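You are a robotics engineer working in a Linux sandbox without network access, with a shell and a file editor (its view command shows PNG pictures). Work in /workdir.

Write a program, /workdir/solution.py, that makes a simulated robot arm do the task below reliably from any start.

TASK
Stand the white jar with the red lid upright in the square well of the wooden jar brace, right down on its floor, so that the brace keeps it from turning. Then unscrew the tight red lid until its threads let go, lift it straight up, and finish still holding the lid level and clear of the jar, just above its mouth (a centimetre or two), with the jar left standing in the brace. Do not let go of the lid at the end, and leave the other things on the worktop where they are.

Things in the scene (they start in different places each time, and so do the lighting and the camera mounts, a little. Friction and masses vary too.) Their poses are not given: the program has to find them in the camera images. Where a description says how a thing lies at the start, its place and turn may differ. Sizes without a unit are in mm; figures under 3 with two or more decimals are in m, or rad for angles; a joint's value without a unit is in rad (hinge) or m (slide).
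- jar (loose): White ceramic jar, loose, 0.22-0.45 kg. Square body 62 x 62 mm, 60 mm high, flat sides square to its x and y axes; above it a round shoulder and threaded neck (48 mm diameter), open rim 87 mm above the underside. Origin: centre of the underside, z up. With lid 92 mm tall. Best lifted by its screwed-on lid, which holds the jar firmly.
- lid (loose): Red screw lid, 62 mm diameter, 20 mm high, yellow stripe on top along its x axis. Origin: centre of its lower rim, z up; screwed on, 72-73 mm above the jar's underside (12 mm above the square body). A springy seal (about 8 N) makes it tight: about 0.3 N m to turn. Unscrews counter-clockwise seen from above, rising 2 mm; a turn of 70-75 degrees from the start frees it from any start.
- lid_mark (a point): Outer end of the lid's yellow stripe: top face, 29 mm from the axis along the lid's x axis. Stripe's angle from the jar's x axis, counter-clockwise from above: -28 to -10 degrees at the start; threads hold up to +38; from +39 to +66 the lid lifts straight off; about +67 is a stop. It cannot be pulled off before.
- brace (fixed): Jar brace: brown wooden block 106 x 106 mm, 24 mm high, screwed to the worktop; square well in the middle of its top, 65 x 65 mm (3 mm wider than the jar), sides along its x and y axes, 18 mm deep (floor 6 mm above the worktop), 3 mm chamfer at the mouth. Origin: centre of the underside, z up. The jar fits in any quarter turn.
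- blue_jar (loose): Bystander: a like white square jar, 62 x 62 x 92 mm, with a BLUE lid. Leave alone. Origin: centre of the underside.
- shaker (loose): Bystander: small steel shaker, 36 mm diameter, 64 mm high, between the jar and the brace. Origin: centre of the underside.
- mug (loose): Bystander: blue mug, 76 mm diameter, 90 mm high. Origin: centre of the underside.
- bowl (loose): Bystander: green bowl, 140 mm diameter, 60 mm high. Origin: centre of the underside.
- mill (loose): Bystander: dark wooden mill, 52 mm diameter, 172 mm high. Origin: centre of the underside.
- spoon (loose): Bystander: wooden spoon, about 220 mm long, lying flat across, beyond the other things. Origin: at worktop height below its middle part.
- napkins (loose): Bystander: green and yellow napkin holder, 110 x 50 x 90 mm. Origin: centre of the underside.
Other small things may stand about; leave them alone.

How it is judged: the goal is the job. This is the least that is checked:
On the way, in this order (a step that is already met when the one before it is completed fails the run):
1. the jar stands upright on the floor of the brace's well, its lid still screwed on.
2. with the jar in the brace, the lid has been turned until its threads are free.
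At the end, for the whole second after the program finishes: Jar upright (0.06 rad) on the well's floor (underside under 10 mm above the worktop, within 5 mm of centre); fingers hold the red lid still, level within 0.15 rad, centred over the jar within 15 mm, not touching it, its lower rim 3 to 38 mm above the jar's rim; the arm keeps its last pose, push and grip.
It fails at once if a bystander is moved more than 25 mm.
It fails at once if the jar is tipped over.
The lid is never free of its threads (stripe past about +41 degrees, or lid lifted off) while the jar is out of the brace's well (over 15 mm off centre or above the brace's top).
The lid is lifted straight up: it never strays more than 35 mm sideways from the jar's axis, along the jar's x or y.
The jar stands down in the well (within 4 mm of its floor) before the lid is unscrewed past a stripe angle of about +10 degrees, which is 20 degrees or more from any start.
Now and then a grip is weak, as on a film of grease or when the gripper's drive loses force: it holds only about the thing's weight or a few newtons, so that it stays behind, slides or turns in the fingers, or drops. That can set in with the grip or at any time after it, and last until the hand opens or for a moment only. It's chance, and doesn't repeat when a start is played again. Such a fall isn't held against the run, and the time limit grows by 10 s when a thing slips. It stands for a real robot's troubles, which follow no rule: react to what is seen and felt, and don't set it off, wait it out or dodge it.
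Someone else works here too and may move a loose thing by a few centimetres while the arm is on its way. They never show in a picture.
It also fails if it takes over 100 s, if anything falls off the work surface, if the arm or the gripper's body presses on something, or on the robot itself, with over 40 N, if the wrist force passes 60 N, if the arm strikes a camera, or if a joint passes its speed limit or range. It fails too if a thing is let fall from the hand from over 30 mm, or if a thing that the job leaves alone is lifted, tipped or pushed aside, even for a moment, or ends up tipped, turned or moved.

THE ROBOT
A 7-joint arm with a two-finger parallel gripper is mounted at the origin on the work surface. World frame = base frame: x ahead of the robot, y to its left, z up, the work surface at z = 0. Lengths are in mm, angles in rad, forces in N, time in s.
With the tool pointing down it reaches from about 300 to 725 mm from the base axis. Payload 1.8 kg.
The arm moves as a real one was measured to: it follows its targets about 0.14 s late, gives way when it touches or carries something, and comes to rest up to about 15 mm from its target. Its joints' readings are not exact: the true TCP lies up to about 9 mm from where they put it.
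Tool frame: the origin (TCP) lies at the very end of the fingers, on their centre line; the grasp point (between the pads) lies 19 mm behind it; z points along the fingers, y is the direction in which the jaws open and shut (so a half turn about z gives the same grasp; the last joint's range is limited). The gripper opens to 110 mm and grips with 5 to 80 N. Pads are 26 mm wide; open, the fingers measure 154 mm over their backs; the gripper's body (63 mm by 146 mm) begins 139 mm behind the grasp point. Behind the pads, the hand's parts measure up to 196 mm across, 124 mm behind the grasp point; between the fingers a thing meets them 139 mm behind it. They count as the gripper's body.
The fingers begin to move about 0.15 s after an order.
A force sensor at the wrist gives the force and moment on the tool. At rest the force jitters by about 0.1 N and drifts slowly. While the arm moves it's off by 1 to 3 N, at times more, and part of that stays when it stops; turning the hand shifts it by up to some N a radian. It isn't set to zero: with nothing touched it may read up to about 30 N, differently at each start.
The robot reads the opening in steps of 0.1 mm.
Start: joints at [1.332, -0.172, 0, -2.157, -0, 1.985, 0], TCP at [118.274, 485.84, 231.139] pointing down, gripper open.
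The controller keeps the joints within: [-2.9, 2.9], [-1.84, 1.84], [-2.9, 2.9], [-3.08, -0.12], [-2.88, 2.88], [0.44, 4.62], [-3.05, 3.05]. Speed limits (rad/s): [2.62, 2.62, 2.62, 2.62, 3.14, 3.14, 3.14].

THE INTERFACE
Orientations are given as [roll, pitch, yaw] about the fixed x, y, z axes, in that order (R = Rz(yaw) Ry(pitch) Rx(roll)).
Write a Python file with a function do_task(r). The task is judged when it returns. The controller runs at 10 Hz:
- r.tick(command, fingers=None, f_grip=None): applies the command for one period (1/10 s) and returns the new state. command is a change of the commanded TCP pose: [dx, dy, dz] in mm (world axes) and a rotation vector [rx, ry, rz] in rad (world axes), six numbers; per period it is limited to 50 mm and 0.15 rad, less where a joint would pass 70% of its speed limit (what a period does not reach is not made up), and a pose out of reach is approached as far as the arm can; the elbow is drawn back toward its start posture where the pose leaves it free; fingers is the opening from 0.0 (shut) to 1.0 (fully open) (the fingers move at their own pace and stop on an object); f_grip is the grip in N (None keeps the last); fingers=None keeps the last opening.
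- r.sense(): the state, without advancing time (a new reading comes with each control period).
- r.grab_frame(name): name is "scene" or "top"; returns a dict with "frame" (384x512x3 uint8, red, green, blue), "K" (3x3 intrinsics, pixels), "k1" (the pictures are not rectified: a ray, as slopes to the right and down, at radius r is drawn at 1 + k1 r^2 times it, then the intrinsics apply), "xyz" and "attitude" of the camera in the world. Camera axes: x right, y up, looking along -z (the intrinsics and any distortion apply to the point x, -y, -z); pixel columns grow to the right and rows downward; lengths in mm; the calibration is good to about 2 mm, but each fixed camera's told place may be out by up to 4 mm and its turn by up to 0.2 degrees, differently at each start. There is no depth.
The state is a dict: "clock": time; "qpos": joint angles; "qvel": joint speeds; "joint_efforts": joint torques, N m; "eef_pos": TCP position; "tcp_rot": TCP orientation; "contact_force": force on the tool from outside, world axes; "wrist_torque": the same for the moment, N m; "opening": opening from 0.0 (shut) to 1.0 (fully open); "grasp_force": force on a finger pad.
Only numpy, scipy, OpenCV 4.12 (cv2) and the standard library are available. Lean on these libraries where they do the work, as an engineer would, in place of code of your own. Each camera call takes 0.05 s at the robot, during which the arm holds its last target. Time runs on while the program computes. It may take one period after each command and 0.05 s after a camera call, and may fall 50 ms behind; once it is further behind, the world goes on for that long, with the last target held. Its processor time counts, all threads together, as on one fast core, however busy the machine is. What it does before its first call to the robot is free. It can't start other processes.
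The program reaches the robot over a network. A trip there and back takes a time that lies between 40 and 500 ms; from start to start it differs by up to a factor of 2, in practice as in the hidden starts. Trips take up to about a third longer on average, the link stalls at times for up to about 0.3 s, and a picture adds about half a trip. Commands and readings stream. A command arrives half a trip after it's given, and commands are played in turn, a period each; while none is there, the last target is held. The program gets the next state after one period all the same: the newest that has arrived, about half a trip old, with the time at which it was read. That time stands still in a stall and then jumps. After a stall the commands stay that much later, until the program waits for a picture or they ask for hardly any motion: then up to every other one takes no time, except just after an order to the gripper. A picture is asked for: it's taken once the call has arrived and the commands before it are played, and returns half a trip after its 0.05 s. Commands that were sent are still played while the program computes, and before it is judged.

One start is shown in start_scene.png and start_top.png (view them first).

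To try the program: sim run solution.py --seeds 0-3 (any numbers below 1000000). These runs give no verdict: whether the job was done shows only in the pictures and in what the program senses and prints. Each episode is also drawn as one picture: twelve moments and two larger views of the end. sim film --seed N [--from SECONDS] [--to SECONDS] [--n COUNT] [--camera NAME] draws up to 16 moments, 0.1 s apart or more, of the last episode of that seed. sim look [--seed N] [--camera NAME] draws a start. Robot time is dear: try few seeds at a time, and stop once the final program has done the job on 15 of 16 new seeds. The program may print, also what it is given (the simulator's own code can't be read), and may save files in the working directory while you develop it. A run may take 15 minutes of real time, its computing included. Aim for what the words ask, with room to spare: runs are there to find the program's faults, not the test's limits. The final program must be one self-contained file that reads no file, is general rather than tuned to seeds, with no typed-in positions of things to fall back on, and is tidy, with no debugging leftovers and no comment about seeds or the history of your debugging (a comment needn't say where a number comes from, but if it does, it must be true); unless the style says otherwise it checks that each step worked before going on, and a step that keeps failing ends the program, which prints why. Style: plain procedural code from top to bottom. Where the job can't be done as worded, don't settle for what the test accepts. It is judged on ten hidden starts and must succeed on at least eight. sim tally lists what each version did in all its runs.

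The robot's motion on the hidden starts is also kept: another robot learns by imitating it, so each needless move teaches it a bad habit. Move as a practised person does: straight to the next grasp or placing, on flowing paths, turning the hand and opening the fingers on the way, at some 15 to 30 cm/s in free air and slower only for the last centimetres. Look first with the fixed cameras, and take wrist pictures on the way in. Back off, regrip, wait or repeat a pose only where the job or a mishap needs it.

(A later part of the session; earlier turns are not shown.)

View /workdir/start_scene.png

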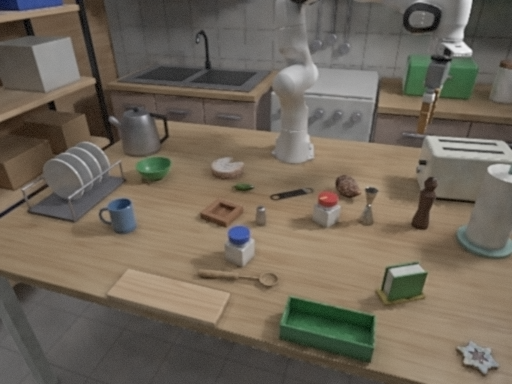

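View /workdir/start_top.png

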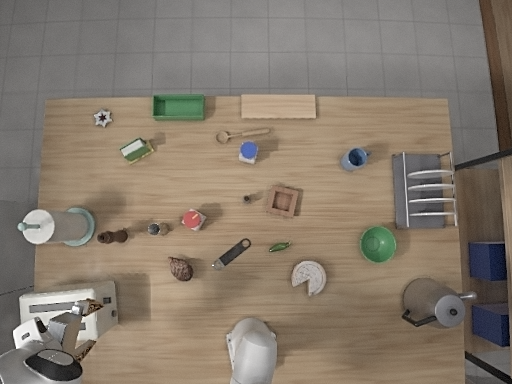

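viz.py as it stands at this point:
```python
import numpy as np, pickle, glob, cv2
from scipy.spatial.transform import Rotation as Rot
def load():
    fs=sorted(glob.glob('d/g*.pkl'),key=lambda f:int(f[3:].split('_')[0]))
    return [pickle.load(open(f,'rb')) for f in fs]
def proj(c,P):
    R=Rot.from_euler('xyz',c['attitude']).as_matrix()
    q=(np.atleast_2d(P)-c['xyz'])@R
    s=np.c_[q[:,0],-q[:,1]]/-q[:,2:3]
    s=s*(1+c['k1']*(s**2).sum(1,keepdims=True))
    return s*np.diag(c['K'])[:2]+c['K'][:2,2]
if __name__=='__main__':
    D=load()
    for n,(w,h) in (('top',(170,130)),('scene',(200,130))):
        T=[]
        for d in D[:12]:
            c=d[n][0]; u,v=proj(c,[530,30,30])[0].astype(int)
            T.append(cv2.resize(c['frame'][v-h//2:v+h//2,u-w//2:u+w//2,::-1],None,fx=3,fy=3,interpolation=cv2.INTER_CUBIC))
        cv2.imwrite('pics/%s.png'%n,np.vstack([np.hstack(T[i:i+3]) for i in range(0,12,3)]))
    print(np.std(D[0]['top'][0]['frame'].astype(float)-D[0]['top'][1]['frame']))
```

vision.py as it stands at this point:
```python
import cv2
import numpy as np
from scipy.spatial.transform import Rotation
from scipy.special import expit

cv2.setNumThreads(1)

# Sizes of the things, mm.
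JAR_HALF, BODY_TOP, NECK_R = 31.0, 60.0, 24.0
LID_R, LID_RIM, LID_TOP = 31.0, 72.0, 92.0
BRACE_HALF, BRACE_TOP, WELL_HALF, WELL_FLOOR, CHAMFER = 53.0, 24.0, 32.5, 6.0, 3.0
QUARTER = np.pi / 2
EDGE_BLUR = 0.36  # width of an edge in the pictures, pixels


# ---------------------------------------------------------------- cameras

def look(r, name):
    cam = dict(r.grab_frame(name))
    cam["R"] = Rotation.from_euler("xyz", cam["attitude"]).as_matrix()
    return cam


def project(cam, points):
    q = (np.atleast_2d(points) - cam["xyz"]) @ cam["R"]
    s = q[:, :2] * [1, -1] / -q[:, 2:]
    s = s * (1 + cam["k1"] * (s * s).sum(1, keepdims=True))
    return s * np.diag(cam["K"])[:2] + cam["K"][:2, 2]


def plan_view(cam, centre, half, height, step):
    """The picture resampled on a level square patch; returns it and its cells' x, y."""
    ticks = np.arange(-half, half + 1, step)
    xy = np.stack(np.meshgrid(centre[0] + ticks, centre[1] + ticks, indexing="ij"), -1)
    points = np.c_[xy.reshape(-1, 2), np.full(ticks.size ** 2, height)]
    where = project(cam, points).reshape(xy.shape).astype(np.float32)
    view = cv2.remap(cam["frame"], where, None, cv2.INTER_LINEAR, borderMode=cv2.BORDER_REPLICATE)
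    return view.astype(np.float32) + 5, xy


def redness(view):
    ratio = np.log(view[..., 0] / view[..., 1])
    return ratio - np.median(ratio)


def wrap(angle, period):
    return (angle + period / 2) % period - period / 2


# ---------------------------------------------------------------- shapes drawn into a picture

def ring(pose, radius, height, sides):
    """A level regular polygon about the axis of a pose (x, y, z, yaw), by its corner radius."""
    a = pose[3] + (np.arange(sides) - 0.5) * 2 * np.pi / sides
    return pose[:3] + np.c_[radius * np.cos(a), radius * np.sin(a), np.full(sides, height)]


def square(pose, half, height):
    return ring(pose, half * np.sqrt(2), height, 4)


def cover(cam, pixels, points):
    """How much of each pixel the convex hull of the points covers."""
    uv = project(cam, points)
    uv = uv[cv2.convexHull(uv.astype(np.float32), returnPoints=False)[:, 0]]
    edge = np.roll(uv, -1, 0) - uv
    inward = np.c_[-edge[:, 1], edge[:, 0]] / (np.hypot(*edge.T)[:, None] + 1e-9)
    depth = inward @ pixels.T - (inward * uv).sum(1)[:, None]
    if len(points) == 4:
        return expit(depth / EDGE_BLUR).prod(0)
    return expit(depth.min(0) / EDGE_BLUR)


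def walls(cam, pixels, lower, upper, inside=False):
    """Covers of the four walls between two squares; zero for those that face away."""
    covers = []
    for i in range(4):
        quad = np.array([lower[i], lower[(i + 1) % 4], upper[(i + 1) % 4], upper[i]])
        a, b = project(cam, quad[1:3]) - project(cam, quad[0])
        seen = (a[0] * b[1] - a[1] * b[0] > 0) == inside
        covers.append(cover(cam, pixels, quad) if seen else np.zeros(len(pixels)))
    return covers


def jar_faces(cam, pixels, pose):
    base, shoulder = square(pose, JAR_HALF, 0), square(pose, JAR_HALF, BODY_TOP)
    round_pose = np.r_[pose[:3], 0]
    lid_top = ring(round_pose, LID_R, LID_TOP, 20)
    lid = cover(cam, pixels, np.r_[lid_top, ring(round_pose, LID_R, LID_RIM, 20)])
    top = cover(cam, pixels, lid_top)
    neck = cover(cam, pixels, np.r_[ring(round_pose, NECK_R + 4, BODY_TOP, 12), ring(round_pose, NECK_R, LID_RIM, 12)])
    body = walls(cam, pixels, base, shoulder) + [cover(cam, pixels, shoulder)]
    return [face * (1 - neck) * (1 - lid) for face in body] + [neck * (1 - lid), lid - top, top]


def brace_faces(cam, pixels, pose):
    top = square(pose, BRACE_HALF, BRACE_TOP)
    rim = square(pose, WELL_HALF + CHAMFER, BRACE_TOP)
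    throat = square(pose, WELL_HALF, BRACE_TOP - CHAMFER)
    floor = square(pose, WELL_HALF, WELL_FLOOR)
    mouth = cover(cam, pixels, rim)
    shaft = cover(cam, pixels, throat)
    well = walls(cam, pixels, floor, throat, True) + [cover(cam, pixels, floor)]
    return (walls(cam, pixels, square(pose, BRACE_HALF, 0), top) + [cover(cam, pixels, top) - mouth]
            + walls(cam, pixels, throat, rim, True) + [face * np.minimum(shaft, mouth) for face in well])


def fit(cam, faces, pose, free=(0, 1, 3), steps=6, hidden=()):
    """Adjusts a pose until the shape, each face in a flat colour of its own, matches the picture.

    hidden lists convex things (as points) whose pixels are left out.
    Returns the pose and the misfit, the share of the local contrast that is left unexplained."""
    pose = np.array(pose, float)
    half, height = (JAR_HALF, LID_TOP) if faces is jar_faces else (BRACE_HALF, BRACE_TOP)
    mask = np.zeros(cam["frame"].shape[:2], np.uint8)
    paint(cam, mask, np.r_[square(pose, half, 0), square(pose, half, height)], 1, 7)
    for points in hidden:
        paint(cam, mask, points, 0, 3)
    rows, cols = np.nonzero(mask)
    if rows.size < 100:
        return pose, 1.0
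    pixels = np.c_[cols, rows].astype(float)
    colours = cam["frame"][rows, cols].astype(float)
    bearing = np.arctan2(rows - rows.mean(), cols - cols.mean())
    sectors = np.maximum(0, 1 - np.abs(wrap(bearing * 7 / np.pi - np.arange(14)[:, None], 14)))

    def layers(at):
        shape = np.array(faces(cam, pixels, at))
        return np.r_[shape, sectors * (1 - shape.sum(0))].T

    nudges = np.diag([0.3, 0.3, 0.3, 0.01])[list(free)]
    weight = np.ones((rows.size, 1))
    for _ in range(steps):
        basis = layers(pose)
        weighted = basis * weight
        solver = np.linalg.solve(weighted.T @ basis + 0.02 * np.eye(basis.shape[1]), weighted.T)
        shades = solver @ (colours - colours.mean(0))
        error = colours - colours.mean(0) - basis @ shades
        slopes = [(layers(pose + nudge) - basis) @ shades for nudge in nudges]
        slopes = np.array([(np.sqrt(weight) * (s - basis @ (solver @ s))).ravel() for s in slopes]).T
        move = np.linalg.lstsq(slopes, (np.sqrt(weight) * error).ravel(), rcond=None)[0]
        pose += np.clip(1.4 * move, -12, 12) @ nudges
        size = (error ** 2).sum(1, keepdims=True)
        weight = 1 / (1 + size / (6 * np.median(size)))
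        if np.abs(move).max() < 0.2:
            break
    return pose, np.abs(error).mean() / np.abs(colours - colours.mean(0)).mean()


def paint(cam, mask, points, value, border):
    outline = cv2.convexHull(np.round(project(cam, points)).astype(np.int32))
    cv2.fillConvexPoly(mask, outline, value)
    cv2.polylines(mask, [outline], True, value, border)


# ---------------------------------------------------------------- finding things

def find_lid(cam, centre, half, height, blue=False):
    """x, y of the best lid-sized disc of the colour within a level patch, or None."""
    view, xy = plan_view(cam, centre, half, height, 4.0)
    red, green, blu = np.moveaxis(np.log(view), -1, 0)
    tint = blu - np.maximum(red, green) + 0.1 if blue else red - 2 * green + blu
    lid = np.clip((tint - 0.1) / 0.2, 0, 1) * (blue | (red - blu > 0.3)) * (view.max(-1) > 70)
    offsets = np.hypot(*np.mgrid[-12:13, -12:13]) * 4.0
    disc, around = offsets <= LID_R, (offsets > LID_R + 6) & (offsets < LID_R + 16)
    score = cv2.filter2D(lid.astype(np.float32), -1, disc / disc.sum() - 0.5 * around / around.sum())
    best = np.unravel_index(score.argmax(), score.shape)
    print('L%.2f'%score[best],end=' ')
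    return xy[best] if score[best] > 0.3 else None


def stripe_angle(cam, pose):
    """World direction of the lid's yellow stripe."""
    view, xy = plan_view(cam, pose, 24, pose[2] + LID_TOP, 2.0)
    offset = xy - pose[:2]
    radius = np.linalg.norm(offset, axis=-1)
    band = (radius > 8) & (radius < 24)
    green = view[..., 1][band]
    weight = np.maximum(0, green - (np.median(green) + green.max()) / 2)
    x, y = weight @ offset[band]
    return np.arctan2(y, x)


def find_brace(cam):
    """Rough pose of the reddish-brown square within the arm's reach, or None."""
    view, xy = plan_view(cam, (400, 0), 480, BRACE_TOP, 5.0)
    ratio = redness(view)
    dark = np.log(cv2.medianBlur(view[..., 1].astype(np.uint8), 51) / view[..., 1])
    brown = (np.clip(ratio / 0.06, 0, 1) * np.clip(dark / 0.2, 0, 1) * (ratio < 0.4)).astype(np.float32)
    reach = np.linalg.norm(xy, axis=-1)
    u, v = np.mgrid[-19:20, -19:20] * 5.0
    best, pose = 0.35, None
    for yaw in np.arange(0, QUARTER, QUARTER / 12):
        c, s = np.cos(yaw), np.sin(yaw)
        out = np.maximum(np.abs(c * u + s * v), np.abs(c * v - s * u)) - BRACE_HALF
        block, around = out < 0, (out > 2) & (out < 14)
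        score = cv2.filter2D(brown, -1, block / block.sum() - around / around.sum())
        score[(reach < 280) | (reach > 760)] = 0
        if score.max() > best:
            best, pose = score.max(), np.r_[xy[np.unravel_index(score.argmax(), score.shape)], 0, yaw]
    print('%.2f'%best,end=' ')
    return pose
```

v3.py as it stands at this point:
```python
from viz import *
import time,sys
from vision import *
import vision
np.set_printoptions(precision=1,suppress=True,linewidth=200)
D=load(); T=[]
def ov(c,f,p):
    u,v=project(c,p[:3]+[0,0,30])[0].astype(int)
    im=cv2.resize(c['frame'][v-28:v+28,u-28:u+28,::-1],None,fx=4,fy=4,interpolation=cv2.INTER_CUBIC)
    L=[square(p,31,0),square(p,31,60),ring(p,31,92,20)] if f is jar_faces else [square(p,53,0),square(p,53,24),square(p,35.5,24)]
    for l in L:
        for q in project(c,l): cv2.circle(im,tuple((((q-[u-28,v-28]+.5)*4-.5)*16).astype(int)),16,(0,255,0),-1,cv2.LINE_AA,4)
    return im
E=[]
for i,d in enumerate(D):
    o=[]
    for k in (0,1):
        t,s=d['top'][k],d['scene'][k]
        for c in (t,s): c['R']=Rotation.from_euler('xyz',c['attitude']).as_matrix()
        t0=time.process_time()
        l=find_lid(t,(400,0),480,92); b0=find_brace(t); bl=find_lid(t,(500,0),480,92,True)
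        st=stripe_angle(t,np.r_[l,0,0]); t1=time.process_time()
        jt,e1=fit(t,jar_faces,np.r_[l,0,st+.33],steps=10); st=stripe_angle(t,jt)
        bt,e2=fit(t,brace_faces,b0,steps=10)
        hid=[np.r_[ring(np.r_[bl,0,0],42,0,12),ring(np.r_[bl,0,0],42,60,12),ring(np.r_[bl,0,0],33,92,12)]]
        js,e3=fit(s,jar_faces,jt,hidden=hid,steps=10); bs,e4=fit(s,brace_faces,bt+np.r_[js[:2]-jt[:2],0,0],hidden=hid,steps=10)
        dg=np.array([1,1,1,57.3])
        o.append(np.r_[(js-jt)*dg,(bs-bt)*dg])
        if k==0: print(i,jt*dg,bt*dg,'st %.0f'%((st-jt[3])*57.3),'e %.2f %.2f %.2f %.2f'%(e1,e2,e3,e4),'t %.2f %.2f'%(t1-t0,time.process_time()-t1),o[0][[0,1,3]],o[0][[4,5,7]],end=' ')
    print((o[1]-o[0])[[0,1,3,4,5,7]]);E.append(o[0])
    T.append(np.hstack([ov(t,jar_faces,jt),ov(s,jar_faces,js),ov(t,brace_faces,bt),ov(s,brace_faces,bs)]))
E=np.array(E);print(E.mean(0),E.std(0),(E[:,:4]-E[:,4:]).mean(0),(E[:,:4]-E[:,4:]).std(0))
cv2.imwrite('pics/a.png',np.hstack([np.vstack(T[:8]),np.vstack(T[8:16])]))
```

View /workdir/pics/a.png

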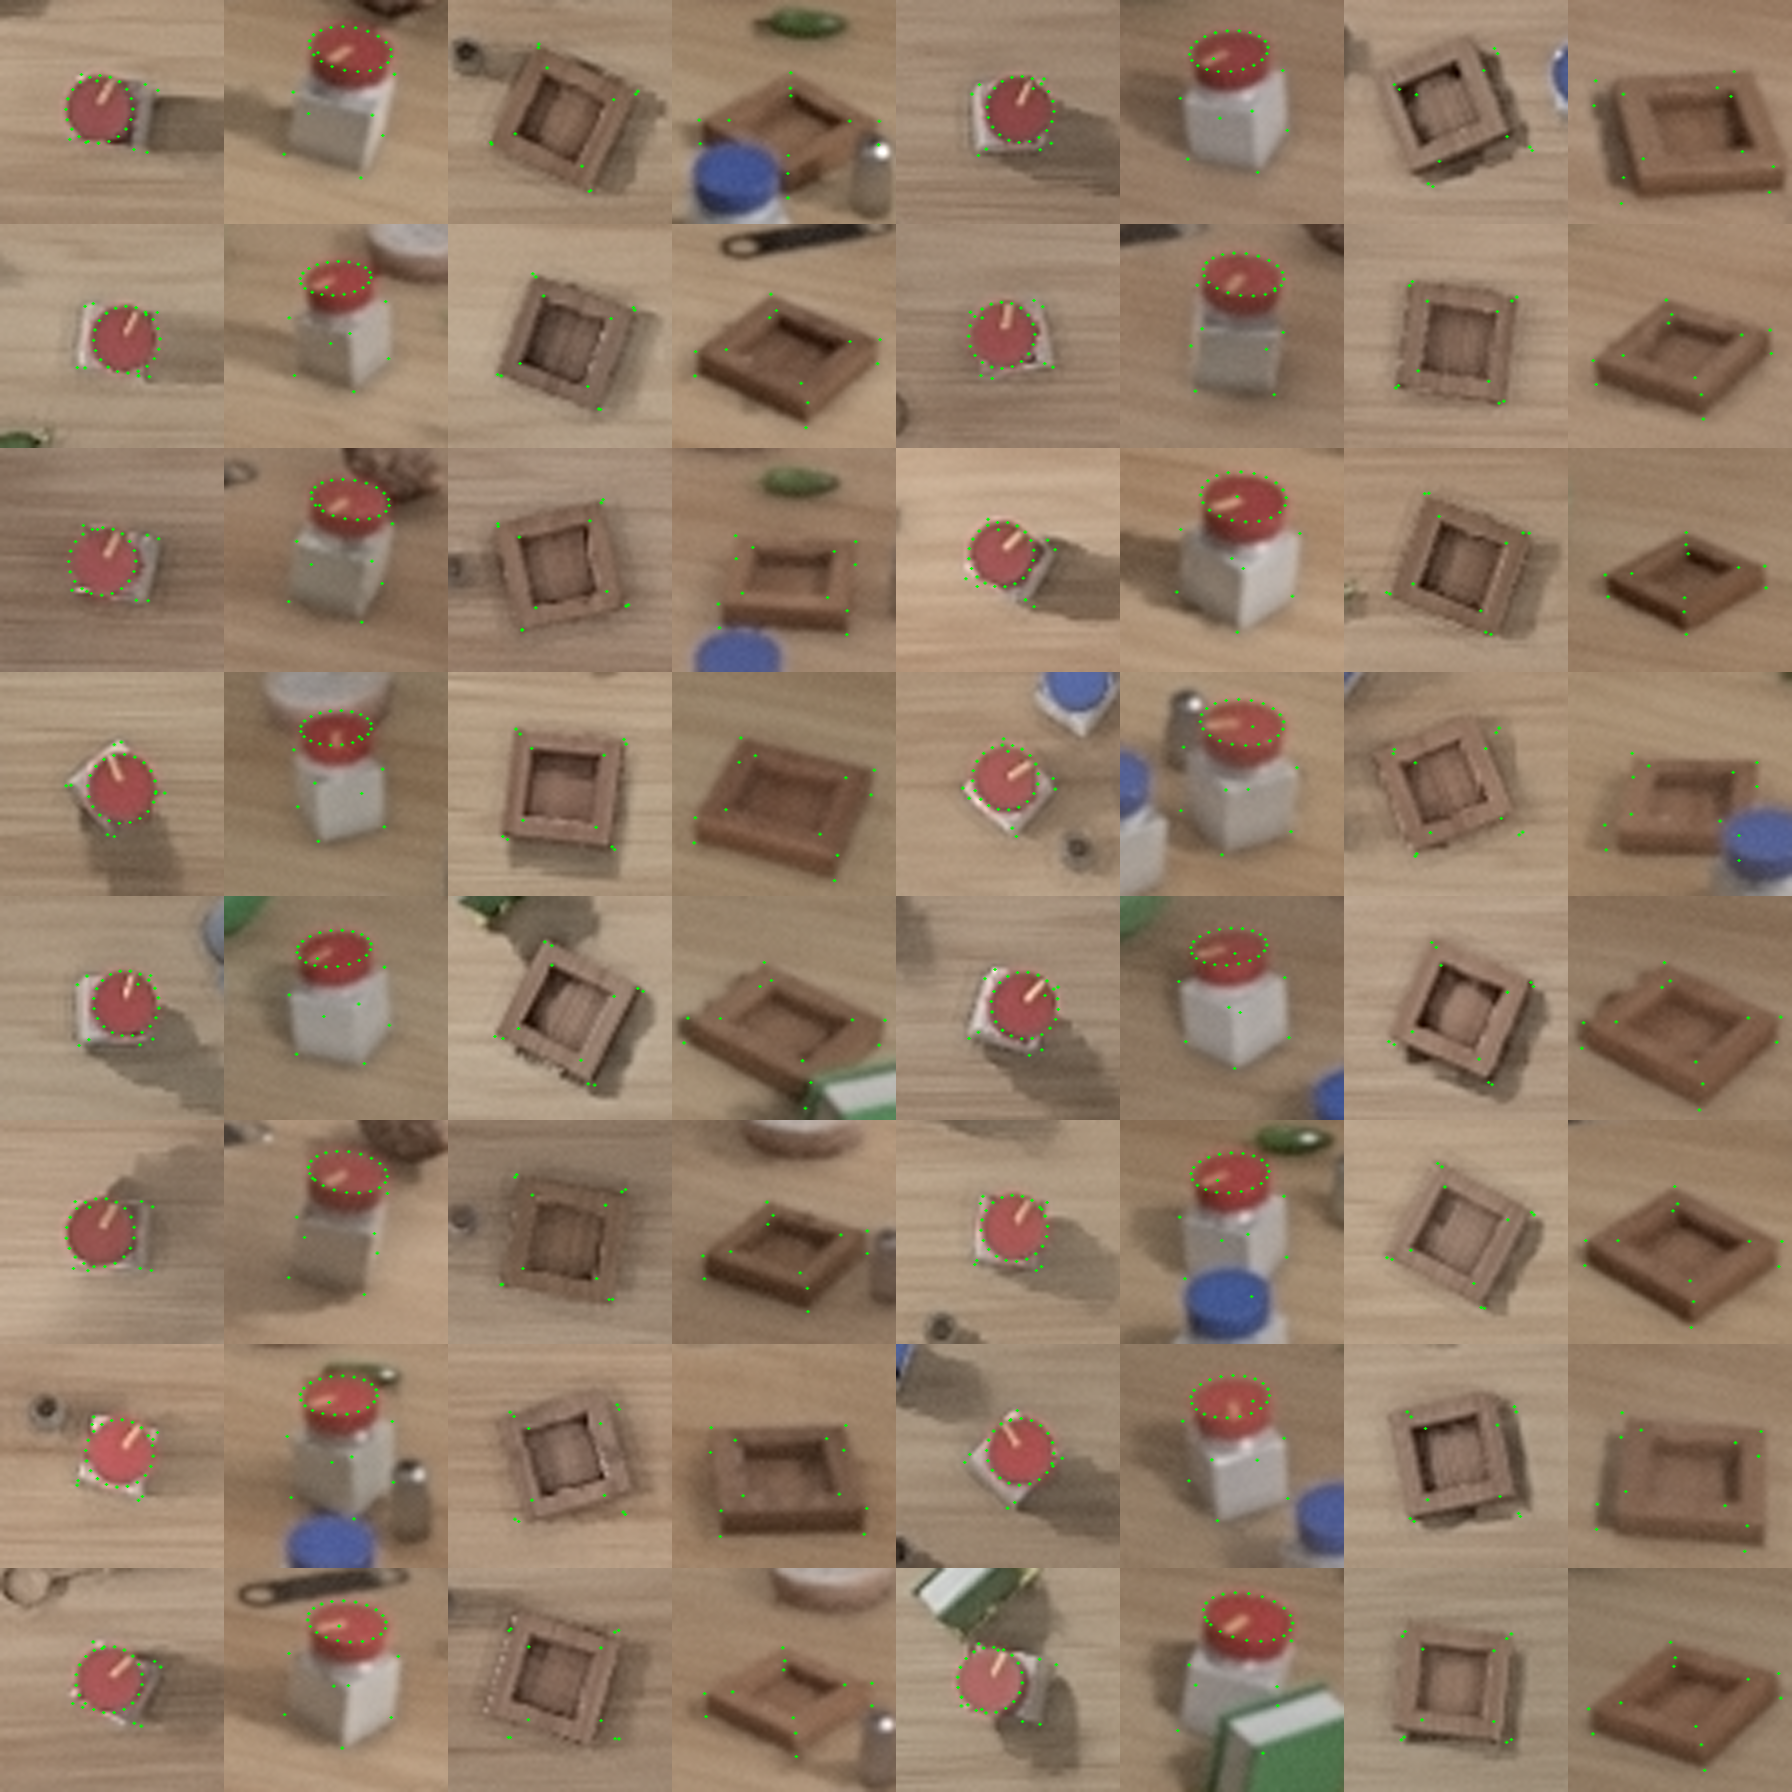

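```bash
cd /workdir; python3 - <<'E'
s=open('vision.py').read()
s=s.replace("""    colours = cam["frame"][rows, cols].astype(float)
""","""    colours = cam["frame"][rows, cols].astype(float)
    colours -= (1 - SHADE_WEIGHT) * np.outer(colours @ cam["wood"], cam["wood"])
""").replace("QUARTER = np","SHADE_WEIGHT = 0.2\nQUARTER = np")
s=s.replace("""    return cam

""","""    wood = np.median(plan_view(cam, (500, 0), 250, 0, 20.0)[0] - 5, axis=(0, 1))
    cam["wood"] = wood / np.linalg.norm(wood)
    return cam

""",1)
a=s.index("    ratio = redness(view)"); b=s.index("    reach = np")
s=s[:a]+"""    tint = np.log(view) @ np.float32([1, -2, 1])
    tint -= np.median(tint)
    dark = np.log(cv2.medianBlur(view[..., 1].astype(np.uint8), 51) / view[..., 1])
    brown = (np.clip(tint / 0.08, 0, 1) * np.clip(dark / 0.1, 0, 1) * (tint < 0.35)).astype(np.float32)
"""+s[b:]
s=s.replace("    print('L%.2f'%score[best],end=' ')\n","").replace("print('%.2f'%best,end=' ')","cam['bs']=best")
open('vision.py','w').write(s)
E
cat > v3.py <<'E'
from viz import *
import time,sys
from vision import *
import vision
np.set_printoptions(precision=1,suppress=True,linewidth=200)
class Fake:
    def __init__(s,c): s.c=c
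    def grab_frame(s,n): return s.c
def ov(c,f,p):
    u,v=project(c,p[:3]+[0,0,30])[0].astype(int)
    im=cv2.resize(c['frame'][v-28:v+28,u-28:u+28,::-1],None,fx=4,fy=4,interpolation=cv2.INTER_CUBIC)
    L=[square(p,31,0),square(p,31,60),ring(p,31,92,20)] if f is jar_faces else [square(p,53,0),square(p,53,24),square(p,35.5,24)]
    for l in L:
        for q in project(c,l): cv2.circle(im,tuple((((q-[u-28,v-28]+.5)*4-.5)*16).astype(int)),16,(0,255,0),-1,cv2.LINE_AA,4)
    return im
def run(verbose):
  D=load(); T=[];E=[]
  for i,d in enumerate(D):
        t,s=look(Fake(d['top'][0]),0),look(Fake(d['scene'][0]),0)
        t0=time.process_time()
        l=find_lid(t,(400,0),480,92); b0=find_brace(t); bl=find_lid(t,(500,0),480,92,True)
        st=stripe_angle(t,np.r_[l,0,0]); t1=time.process_time()
        jt,e1=fit(t,jar_faces,np.r_[l,0,st+.33],steps=10); st=stripe_angle(t,jt)
        bt,e2=fit(t,brace_faces,b0,steps=10)
        hid=[np.r_[ring(np.r_[bl,0,0],42,0,12),ring(np.r_[bl,0,0],42,60,12),ring(np.r_[bl,0,0],33,92,12)]]
        js,e3=fit(s,jar_faces,jt,hidden=hid,steps=10); bs,e4=fit(s,brace_faces,bt+np.r_[js[:2]-jt[:2],0,0],hidden=hid,steps=10)
        dg=np.array([1,1,1,57.3])
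        o=np.r_[(js-jt)*dg,(bs-bt)*dg]
        if verbose: print(i,'%.2f'%t['bs'],jt*dg,bt*dg,(b0-bt)*dg,'st %.0f'%((st-js[3])*57.3),'e %.2f %.2f %.2f %.2f'%(e1,e2,e3,e4),'t %.2f %.2f'%(t1-t0,time.process_time()-t1),o[[0,1,3]],o[[4,5,7]])
        E.append(o)
        T.append(np.hstack([ov(t,jar_faces,jt),ov(s,jar_faces,js),ov(t,brace_faces,bt),ov(s,brace_faces,bs)]))
  E=np.array(E);print('yaw mean,std',E.mean(0)[[3,7]],E.std(0)[[3,7]],'xy',(E[:,:2]-E[:,4:6]).mean(0),(E[:,:2]-E[:,4:6]).std(0))
  cv2.imwrite('pics/a.png',np.hstack([np.vstack(T[:8]),np.vstack(T[8:16])]))
if __name__=='__main__':
  for w in (.05,.15,.3,.5):
    for b in (.36,.55):
        vision.SHADE_WEIGHT=w;vision.EDGE_BLUR=b;print(w,b,end=' ');run(0)
  vision.SHADE_WEIGHT=.15;vision.EDGE_BLUR=.45;run(1)
E
OMP_NUM_THREADS=1 python3 v3.py
```

```text
0.05 0.36 yaw mean,std [-1.1 -1.4] [2.9 3.9] xy [-1.8 -1. ] [5.5 2.4]
0.05 0.55 yaw mean,std [-0.8 -1.3] [3.  3.7] xy [-1.3 -1. ] [6.4 2.9]
0.15 0.36 yaw mean,std [-1.  -1.2] [2.6 3.5] xy [-2.6 -1.2] [4.1 2.1]
0.15 0.55 yaw mean,std [-0.6 -1.2] [2.7 3.7] xy [-2.2 -1.9] [4.8 2.1]
0.3 0.36 yaw mean,std [-1.3 -0.9] [3.4 2.8] xy [-3.2 -1.4] [2.6 2. ]
0.3 0.55 yaw mean,std [-0.3 -1. ] [2.9 3.5] xy [-2.8 -2. ] [3.  2.1]
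0.5 0.36 yaw mean,std [-1.3 -0.8] [4.1 2.3] xy [-3.1 -1.4] [2.3 2.2]
0.5 0.55 yaw mean,std [-0.7 -0.9] [3.8 3.3] xy [-2.9 -2. ] [2.8 2.3]
0 0.74 [482.  258.2   0.   -5.9] [508.3 -58.8   0.   64.2] [-3.3 -1.2  0.   3.3] st -13 e 0.26 0.53 0.25 0.35 t 0.08 0.48 [-6.  -0.1 -2.9] [-6.5  0.2  2. ]
1 0.79 [ 445.5 -217.     0.    -7.3] [519.   99.5   0.   70.3] [-4.   0.5  0.  -2.8] st -13 e 0.19 0.35 0.25 0.21 t 0.09 0.47 [-0.6  1.5 -2.4] [1.2 3.3 0.4]
2 0.59 [437.2 239.7   0.   -9.8] [497.3 -63.8   0.   12.3] [ -2.3   3.8   0.  -12.3] st -14 e 0.27 0.50 0.25 0.28 t 0.08 0.40 [-8.1 -3.2 -1.8] [-3.6  0.1  1.1]
3 0.86 [ 410.2 -129.     0.    41.4] [587.7 181.3   0.   -4.8] [-2.7 -1.3  0.   4.8] st -17 e 0.23 0.40 0.18 0.22 t 0.08 0.28 [ 7.  -2.8 -2.5] [11.  -1.2 -0.5]
4 0.79 [ 548.  -246.2    0.     1.8] [530.7 336.7   0.   64. ] [ 4.3 -1.7  0.   3.5] st -16 e 0.22 0.44 0.18 0.29 t 0.09 0.47 [-3.1 -6.   1.9] [-0.1 -4.5 -1.5]
5 0.45 [461.6 232.8   0.   -0.3] [265.  256.6   0.    5.9] [ 0.   3.4  0.  -5.9] st -24 e 0.22 0.51 0.26 0.41 t 0.08 0.41 [-2.7 -2.6 -2.6] [-15.5  -3.9 -14.8]
6 0.67 [495.8 -67.    0.  -11.5] [556.4 136.1   0.   18.7] [-1.4  3.9  0.   3.8] st -19 e 0.25 0.57 0.23 0.30 t 0.08 0.39 [-4.6  0.5 -4.3] [-0.5  4.8  0.1]
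7 0.67 [512.6 132.9   0.  -30.4] [ 458.3 -168.3    0.    72. ] [1.7 3.3 0.  3. ] st -16 e 0.25 0.58 0.26 0.28 t 0.07 0.42 [-10.   -2.2   0.6] [-7.3 -0.  -0.3]
8 0.46 [ 571.  -203.9    0.     4.1] [631.5 202.2   0.   24. ] [-1.5  2.8  0.  -1.5] st -20 e 0.23 0.42 0.20 0.31 t 0.08 0.42 [-5.3 -1.2 -0.8] [-4.  -0.1  0.8]
9 0.64 [485.7 203.4   0.   11.4] [ 567.5 -200.1    0.    -7. ] [-2.5  0.1  0.   7. ] st -29 e 0.24 0.47 0.20 0.22 t 0.08 0.40 [ 4.4 -0.3  5.4] [5.5 1.9 0.1]
10 0.55 [589.1 180.6   0.  -31.9] [ 365.7 -257.4    0.    68.9] [-0.7  2.4  0.  -1.4] st -9 e 0.27 0.47 0.23 0.19 t 0.08 0.43 [ 1.8 -5.6  0.2] [ 4.9 -8.4  0.1]
11 0.70 [605.   57.8   0.  -41.9] [ 580.6 -126.3    0.    21.7] [-0.6  1.3  0.   0.8] st -17 e 0.26 0.52 0.24 0.24 t 0.08 0.29 [ 0.4  1.2 -1.9] [ 8.1  3.3 -1.8]
12 0.76 [ 551.  -220.6    0.   -16.5] [584.5 202.6   0.   68.6] [ 0.5 -2.6  0.  -1.1] st -14 e 0.24 0.44 0.17 0.25 t 0.08 0.45 [ 3.9 -2.5 -5. ] [10.2 -2.7 -1.7]
13 0.79 [531.3 -85.    0.   -5.2] [534.5 185.6   0.   61.3] [ 0.5 -0.6  0.  -1.3] st -22 e 0.22 0.40 0.20 0.23 t 0.08 0.47 [-7.3 -3.   0.1] [-3.9 -1.1  0.1]
14 0.78 [ 582.1 -145.4    0.    43.5] [641.6 154.3   0.   13.2] [-1.6  0.7  0.   1.8] st -15 e 0.21 0.47 0.17 0.32 t 0.08 0.43 [-2.1 -1.2  3.2] [ 2.8  1.7 -0.1]
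15 0.79 [523.3 349.8   0.   -7.4] [ 614.1 -227.1    0.    -5.3] [0.9 2.1 0.  5.3] st -23 e 0.27 0.47 0.25 0.20 t 0.08 0.41 [0.6 0.6 1.2] [ 6.1  6.3 -3.4]
yaw mean,std [-0.7 -1.2] [2.7 3.7] xy [-2.5 -1.7] [4.4 2. ]
```

```bash
cd /workdir; python3 - <<'E'
s=open('vision.py').read()
a=s.index("def find_brace")
s=s[:a]+'''def find_brace(cam):
    """Rough pose of the best reddish-brown block with the brace's square edges, or None."""
    view, xy = plan_view(cam, (400, 0), 440, BRACE_TOP, 4.0)
    view = np.log(view)
    tint = view @ np.float32([1.5, -2, 0.5])
    tint -= cv2.blur(np.clip(tint - np.median(tint), -0.05, 0.05), (61, 61)) + np.median(tint)
    brown = np.clip(tint / 0.08, 0, 1) * (tint < 0.4)
    along_x, along_y = np.gradient(view[..., 1])
    strength = np.hypot(along_x, along_y) + 0.04
    reach = np.linalg.norm(xy, axis=-1)
    x, y = np.mgrid[-22:23, -22:23] * 4.0
    best, pose = 0.5, None
    for yaw in np.arange(0, QUARTER, QUARTER / 15):
        c, s = np.cos(yaw), np.sin(yaw)
        u, v = np.abs(c * x + s * y), np.abs(c * y - s * x)
        out = np.maximum(u, v)
        block, around = out < BRACE_HALF, (out > BRACE_HALF + 2) & (out < BRACE_HALF + 14)
        lines = ((np.abs(out - BRACE_HALF) < 3) | (np.abs(out - WELL_HALF - 1) < 4)) * np.sign(u - v)
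        crossing = (np.abs(c * along_x + s * along_y) - np.abs(c * along_y - s * along_x)) / strength
        score = (cv2.filter2D(brown, -1, block / block.sum() - around / around.sum())
                 + 2 * cv2.filter2D(crossing.astype(np.float32), -1, lines / np.abs(lines).sum()))
        score[(reach < 280) | (reach > 760)] = 0
        cam['sc']=np.maximum(cam.get('sc',0),score);cam['xy']=xy
        if score.max() > best:
            best, pose = score.max(), np.r_[xy[np.unravel_index(score.argmax(), score.shape)], 0, yaw]
    cam['bs']=best
    return pose
'''
open('vision.py','w').write(s)
s=open('v3.py').read()
s=s.replace("'%.2f'%t['bs']","'%.2f/%.2f'%(t['bs'],t['sc'][np.linalg.norm(t['xy']-b0[:2],axis=-1)>60].max())").replace("(.05,.15,.3,.5)","(.15,.25,.4,1)").replace("(.36,.55)","(.27,.36,.45)").replace("=.15;vision.EDGE_BLUR=.45","=.25;vision.EDGE_BLUR=.36")
open('v3.py','w').write(s)
E
OMP_NUM_THREADS=1 python3 v3.py
```

View /workdir/pics/a.png

```text
0.15 0.27 yaw mean,std [-1.3  0. ] [2.9 0.6] xy [-2.1 -0.4] [2.  1.8]
0.15 0.36 yaw mean,std [-1.  0.] [2.6 0.8] xy [-2.5 -0.8] [2.1 2.1]
0.15 0.45 yaw mean,std [-0.7 -0. ] [2.7 0.9] xy [-2.7 -1. ] [2. 2.]
0.25 0.27 yaw mean,std [-1.4  0.1] [3.5 0.5] xy [-2.1 -0.6] [2.  1.9]
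0.25 0.36 yaw mean,std [-1.2  0.1] [3.  0.7] xy [-2.6 -1.1] [2.1 1.9]
0.25 0.45 yaw mean,std [-0.7  0.1] [2.8 0.9] xy [-2.7 -1.3] [2.2 1.8]
0.4 0.27 yaw mean,std [-1.4  0.2] [4.  0.6] xy [-2.1 -0.8] [1.9 1.9]
0.4 0.36 yaw mean,std [-1.4  0.1] [3.8 0.7] xy [-2.5 -1.2] [2.3 2. ]
0.4 0.45 yaw mean,std [-1.   0.1] [3.7 0.8] xy [-2.4 -1.3] [2.5 1.9]
1 0.27 yaw mean,std [-0.8  0.3] [4.3 0.6] xy [-1.8 -1.1] [2.1 1.9]
1 0.36 yaw mean,std [-0.9  0.1] [5.  0.7] xy [-1.8 -1.4] [2.6 1.9]
1 0.45 yaw mean,std [-1.1  0.1] [4.4 0.8] xy [-1.7 -1.6] [2.9 2. ]
0 1.66/0.89 [481.9 258.1   0.   -7.2] [507.4 -57.6   0.   64.3] [-3.4  1.6  0.   1.8] st -13 e 0.30 0.53 0.30 0.35 t 0.24 0.35 [-5.3 -0.3 -1.6] [-6.2 -0.5  1.2]
1 1.77/0.92 [ 445.6 -218.     0.    -7. ] [519.4  99.5   0.   71. ] [0.6 0.5 0.  1. ] st -11 e 0.24 0.35 0.29 0.19 t 0.22 0.32 [ 0.4  2.7 -2. ] [ 1.1  3.4 -0.2]
2 1.47/0.70 [437.4 240.    0.   -9.9] [495.9 -58.    0.   13.6] [ 0.1 -2.   0.  -1.6] st -16 e 0.32 0.52 0.31 0.26 t 0.24 0.37 [-7.4 -3.5 -1.3] [-2.2 -4.2 -0.5]
3 1.76/0.81 [ 410.1 -128.9    0.    41.1] [588.1 182.9   0.   84.5] [-0.1  1.1  0.  -0.5] st -18 e 0.29 0.38 0.22 0.24 t 0.24 0.30 [ 7.2 -2.9 -2.2] [10.8 -2.6  0.3]
4 1.62/0.85 [ 548.1 -246.7    0.     1.2] [531.5 336.6   0.   63.8] [ 4.5 -0.6  0.   2.2] st -15 e 0.27 0.43 0.22 0.30 t 0.20 0.25 [-3.1 -5.5  2.7] [-0.5 -4.  -1. ]
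5 1.42/0.81 [461.7 232.6   0.    2.4] [ 462.4 -140.     0.    80. ] [-2.4  0.   0.  -2. ] st -23 e 0.25 0.41 0.29 0.20 t 0.25 0.42 [-2.5 -2.5 -5.6] [-0.7 -2.3  1.2]
6 1.31/0.78 [495.7 -66.8   0.  -12.3] [557.8 136.6   0.   18.3] [-1.8  3.4  0.  -0.3] st -20 e 0.29 0.57 0.28 0.27 t 0.26 0.48 [-3.8  0.4 -3. ] [-1.9  4.2  0.4]
7 1.30/0.78 [512.8 132.9   0.  -28.1] [ 458.6 -167.1    0.    71.5] [1.4 3.1 0.  0.5] st -17 e 0.30 0.58 0.31 0.28 t 0.28 0.40 [-10.1  -2.6  -1.1] [-7.4 -1.   0.2]
8 1.46/0.70 [ 571.3 -204.4    0.     3.7] [631.9 202.1   0.   24.1] [ 0.1  1.9  0.  -0.1] st -19 e 0.27 0.42 0.24 0.30 t 0.29 0.46 [-5.3 -0.9 -0.9] [-4.2  0.1  0.8]
9 1.52/0.91 [485.6 203.6   0.   11.6] [ 568.6 -199.9    0.    83.5] [-0.6 -0.1  0.   0.6] st -30 e 0.30 0.46 0.24 0.22 t 0.27 0.42 [ 5.1 -0.4  5.3] [ 4.7  1.8 -0.2]
10 1.57/0.66 [589.1 180.4   0.  -25.9] [ 369.  -257.2    0.    68.5] [-1.   1.2  0.  -2.5] st -8 e 0.30 0.43 0.27 0.19 t 0.28 0.41 [ 1.5 -5.4 -5.8] [ 2.  -8.4  0.4]
11 1.29/0.77 [605.4  57.7   0.  -41.6] [ 582.7 -127.6    0.    20.3] [ 1.3  3.6  0.  -2.3] st -19 e 0.31 0.56 0.28 0.24 t 0.25 0.31 [ 0.   1.2 -1.3] [ 6.1  4.4 -0.1]
12 1.76/0.75 [ 551.1 -220.9    0.   -16.3] [585.5 203.1   0.   68.4] [ 2.5  0.9  0.  -2.4] st -13 e 0.29 0.41 0.20 0.28 t 0.26 0.41 [ 3.9 -2.1 -5.1] [ 9.6 -3.  -1.3]
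13 1.67/0.80 [531.1 -85.1   0.   -5.6] [534.5 186.1   0.   61.6] [ 1.5  1.9  0.  -1.6] st -20 e 0.27 0.39 0.24 0.21 t 0.27 0.40 [-6.9 -3.2 -1.1] [-3.5 -1.5 -0.1]
14 1.60/0.81 [ 582.3 -145.3    0.    44. ] [642.5 156.9   0.   12.5] [ 1.5  3.1  0.  -0.5] st -15 e 0.26 0.39 0.21 0.31 t 0.20 0.24 [-2.  -1.3  3.2] [ 1.9 -0.9  0.7]
15 1.51/0.76 [523.5 349.7   0.   -8.6] [ 615.6 -226.6    0.    81.9] [ 0.4  2.6  0.  -3.8] st -22 e 0.32 0.49 0.30 0.22 t 0.19 0.25 [0.5 0.7 1.3] [ 4.9  6.  -0.5]
yaw mean,std [-1.2  0.1] [3.  0.7] xy [-2.6 -1.1] [2.1 1.9]
```

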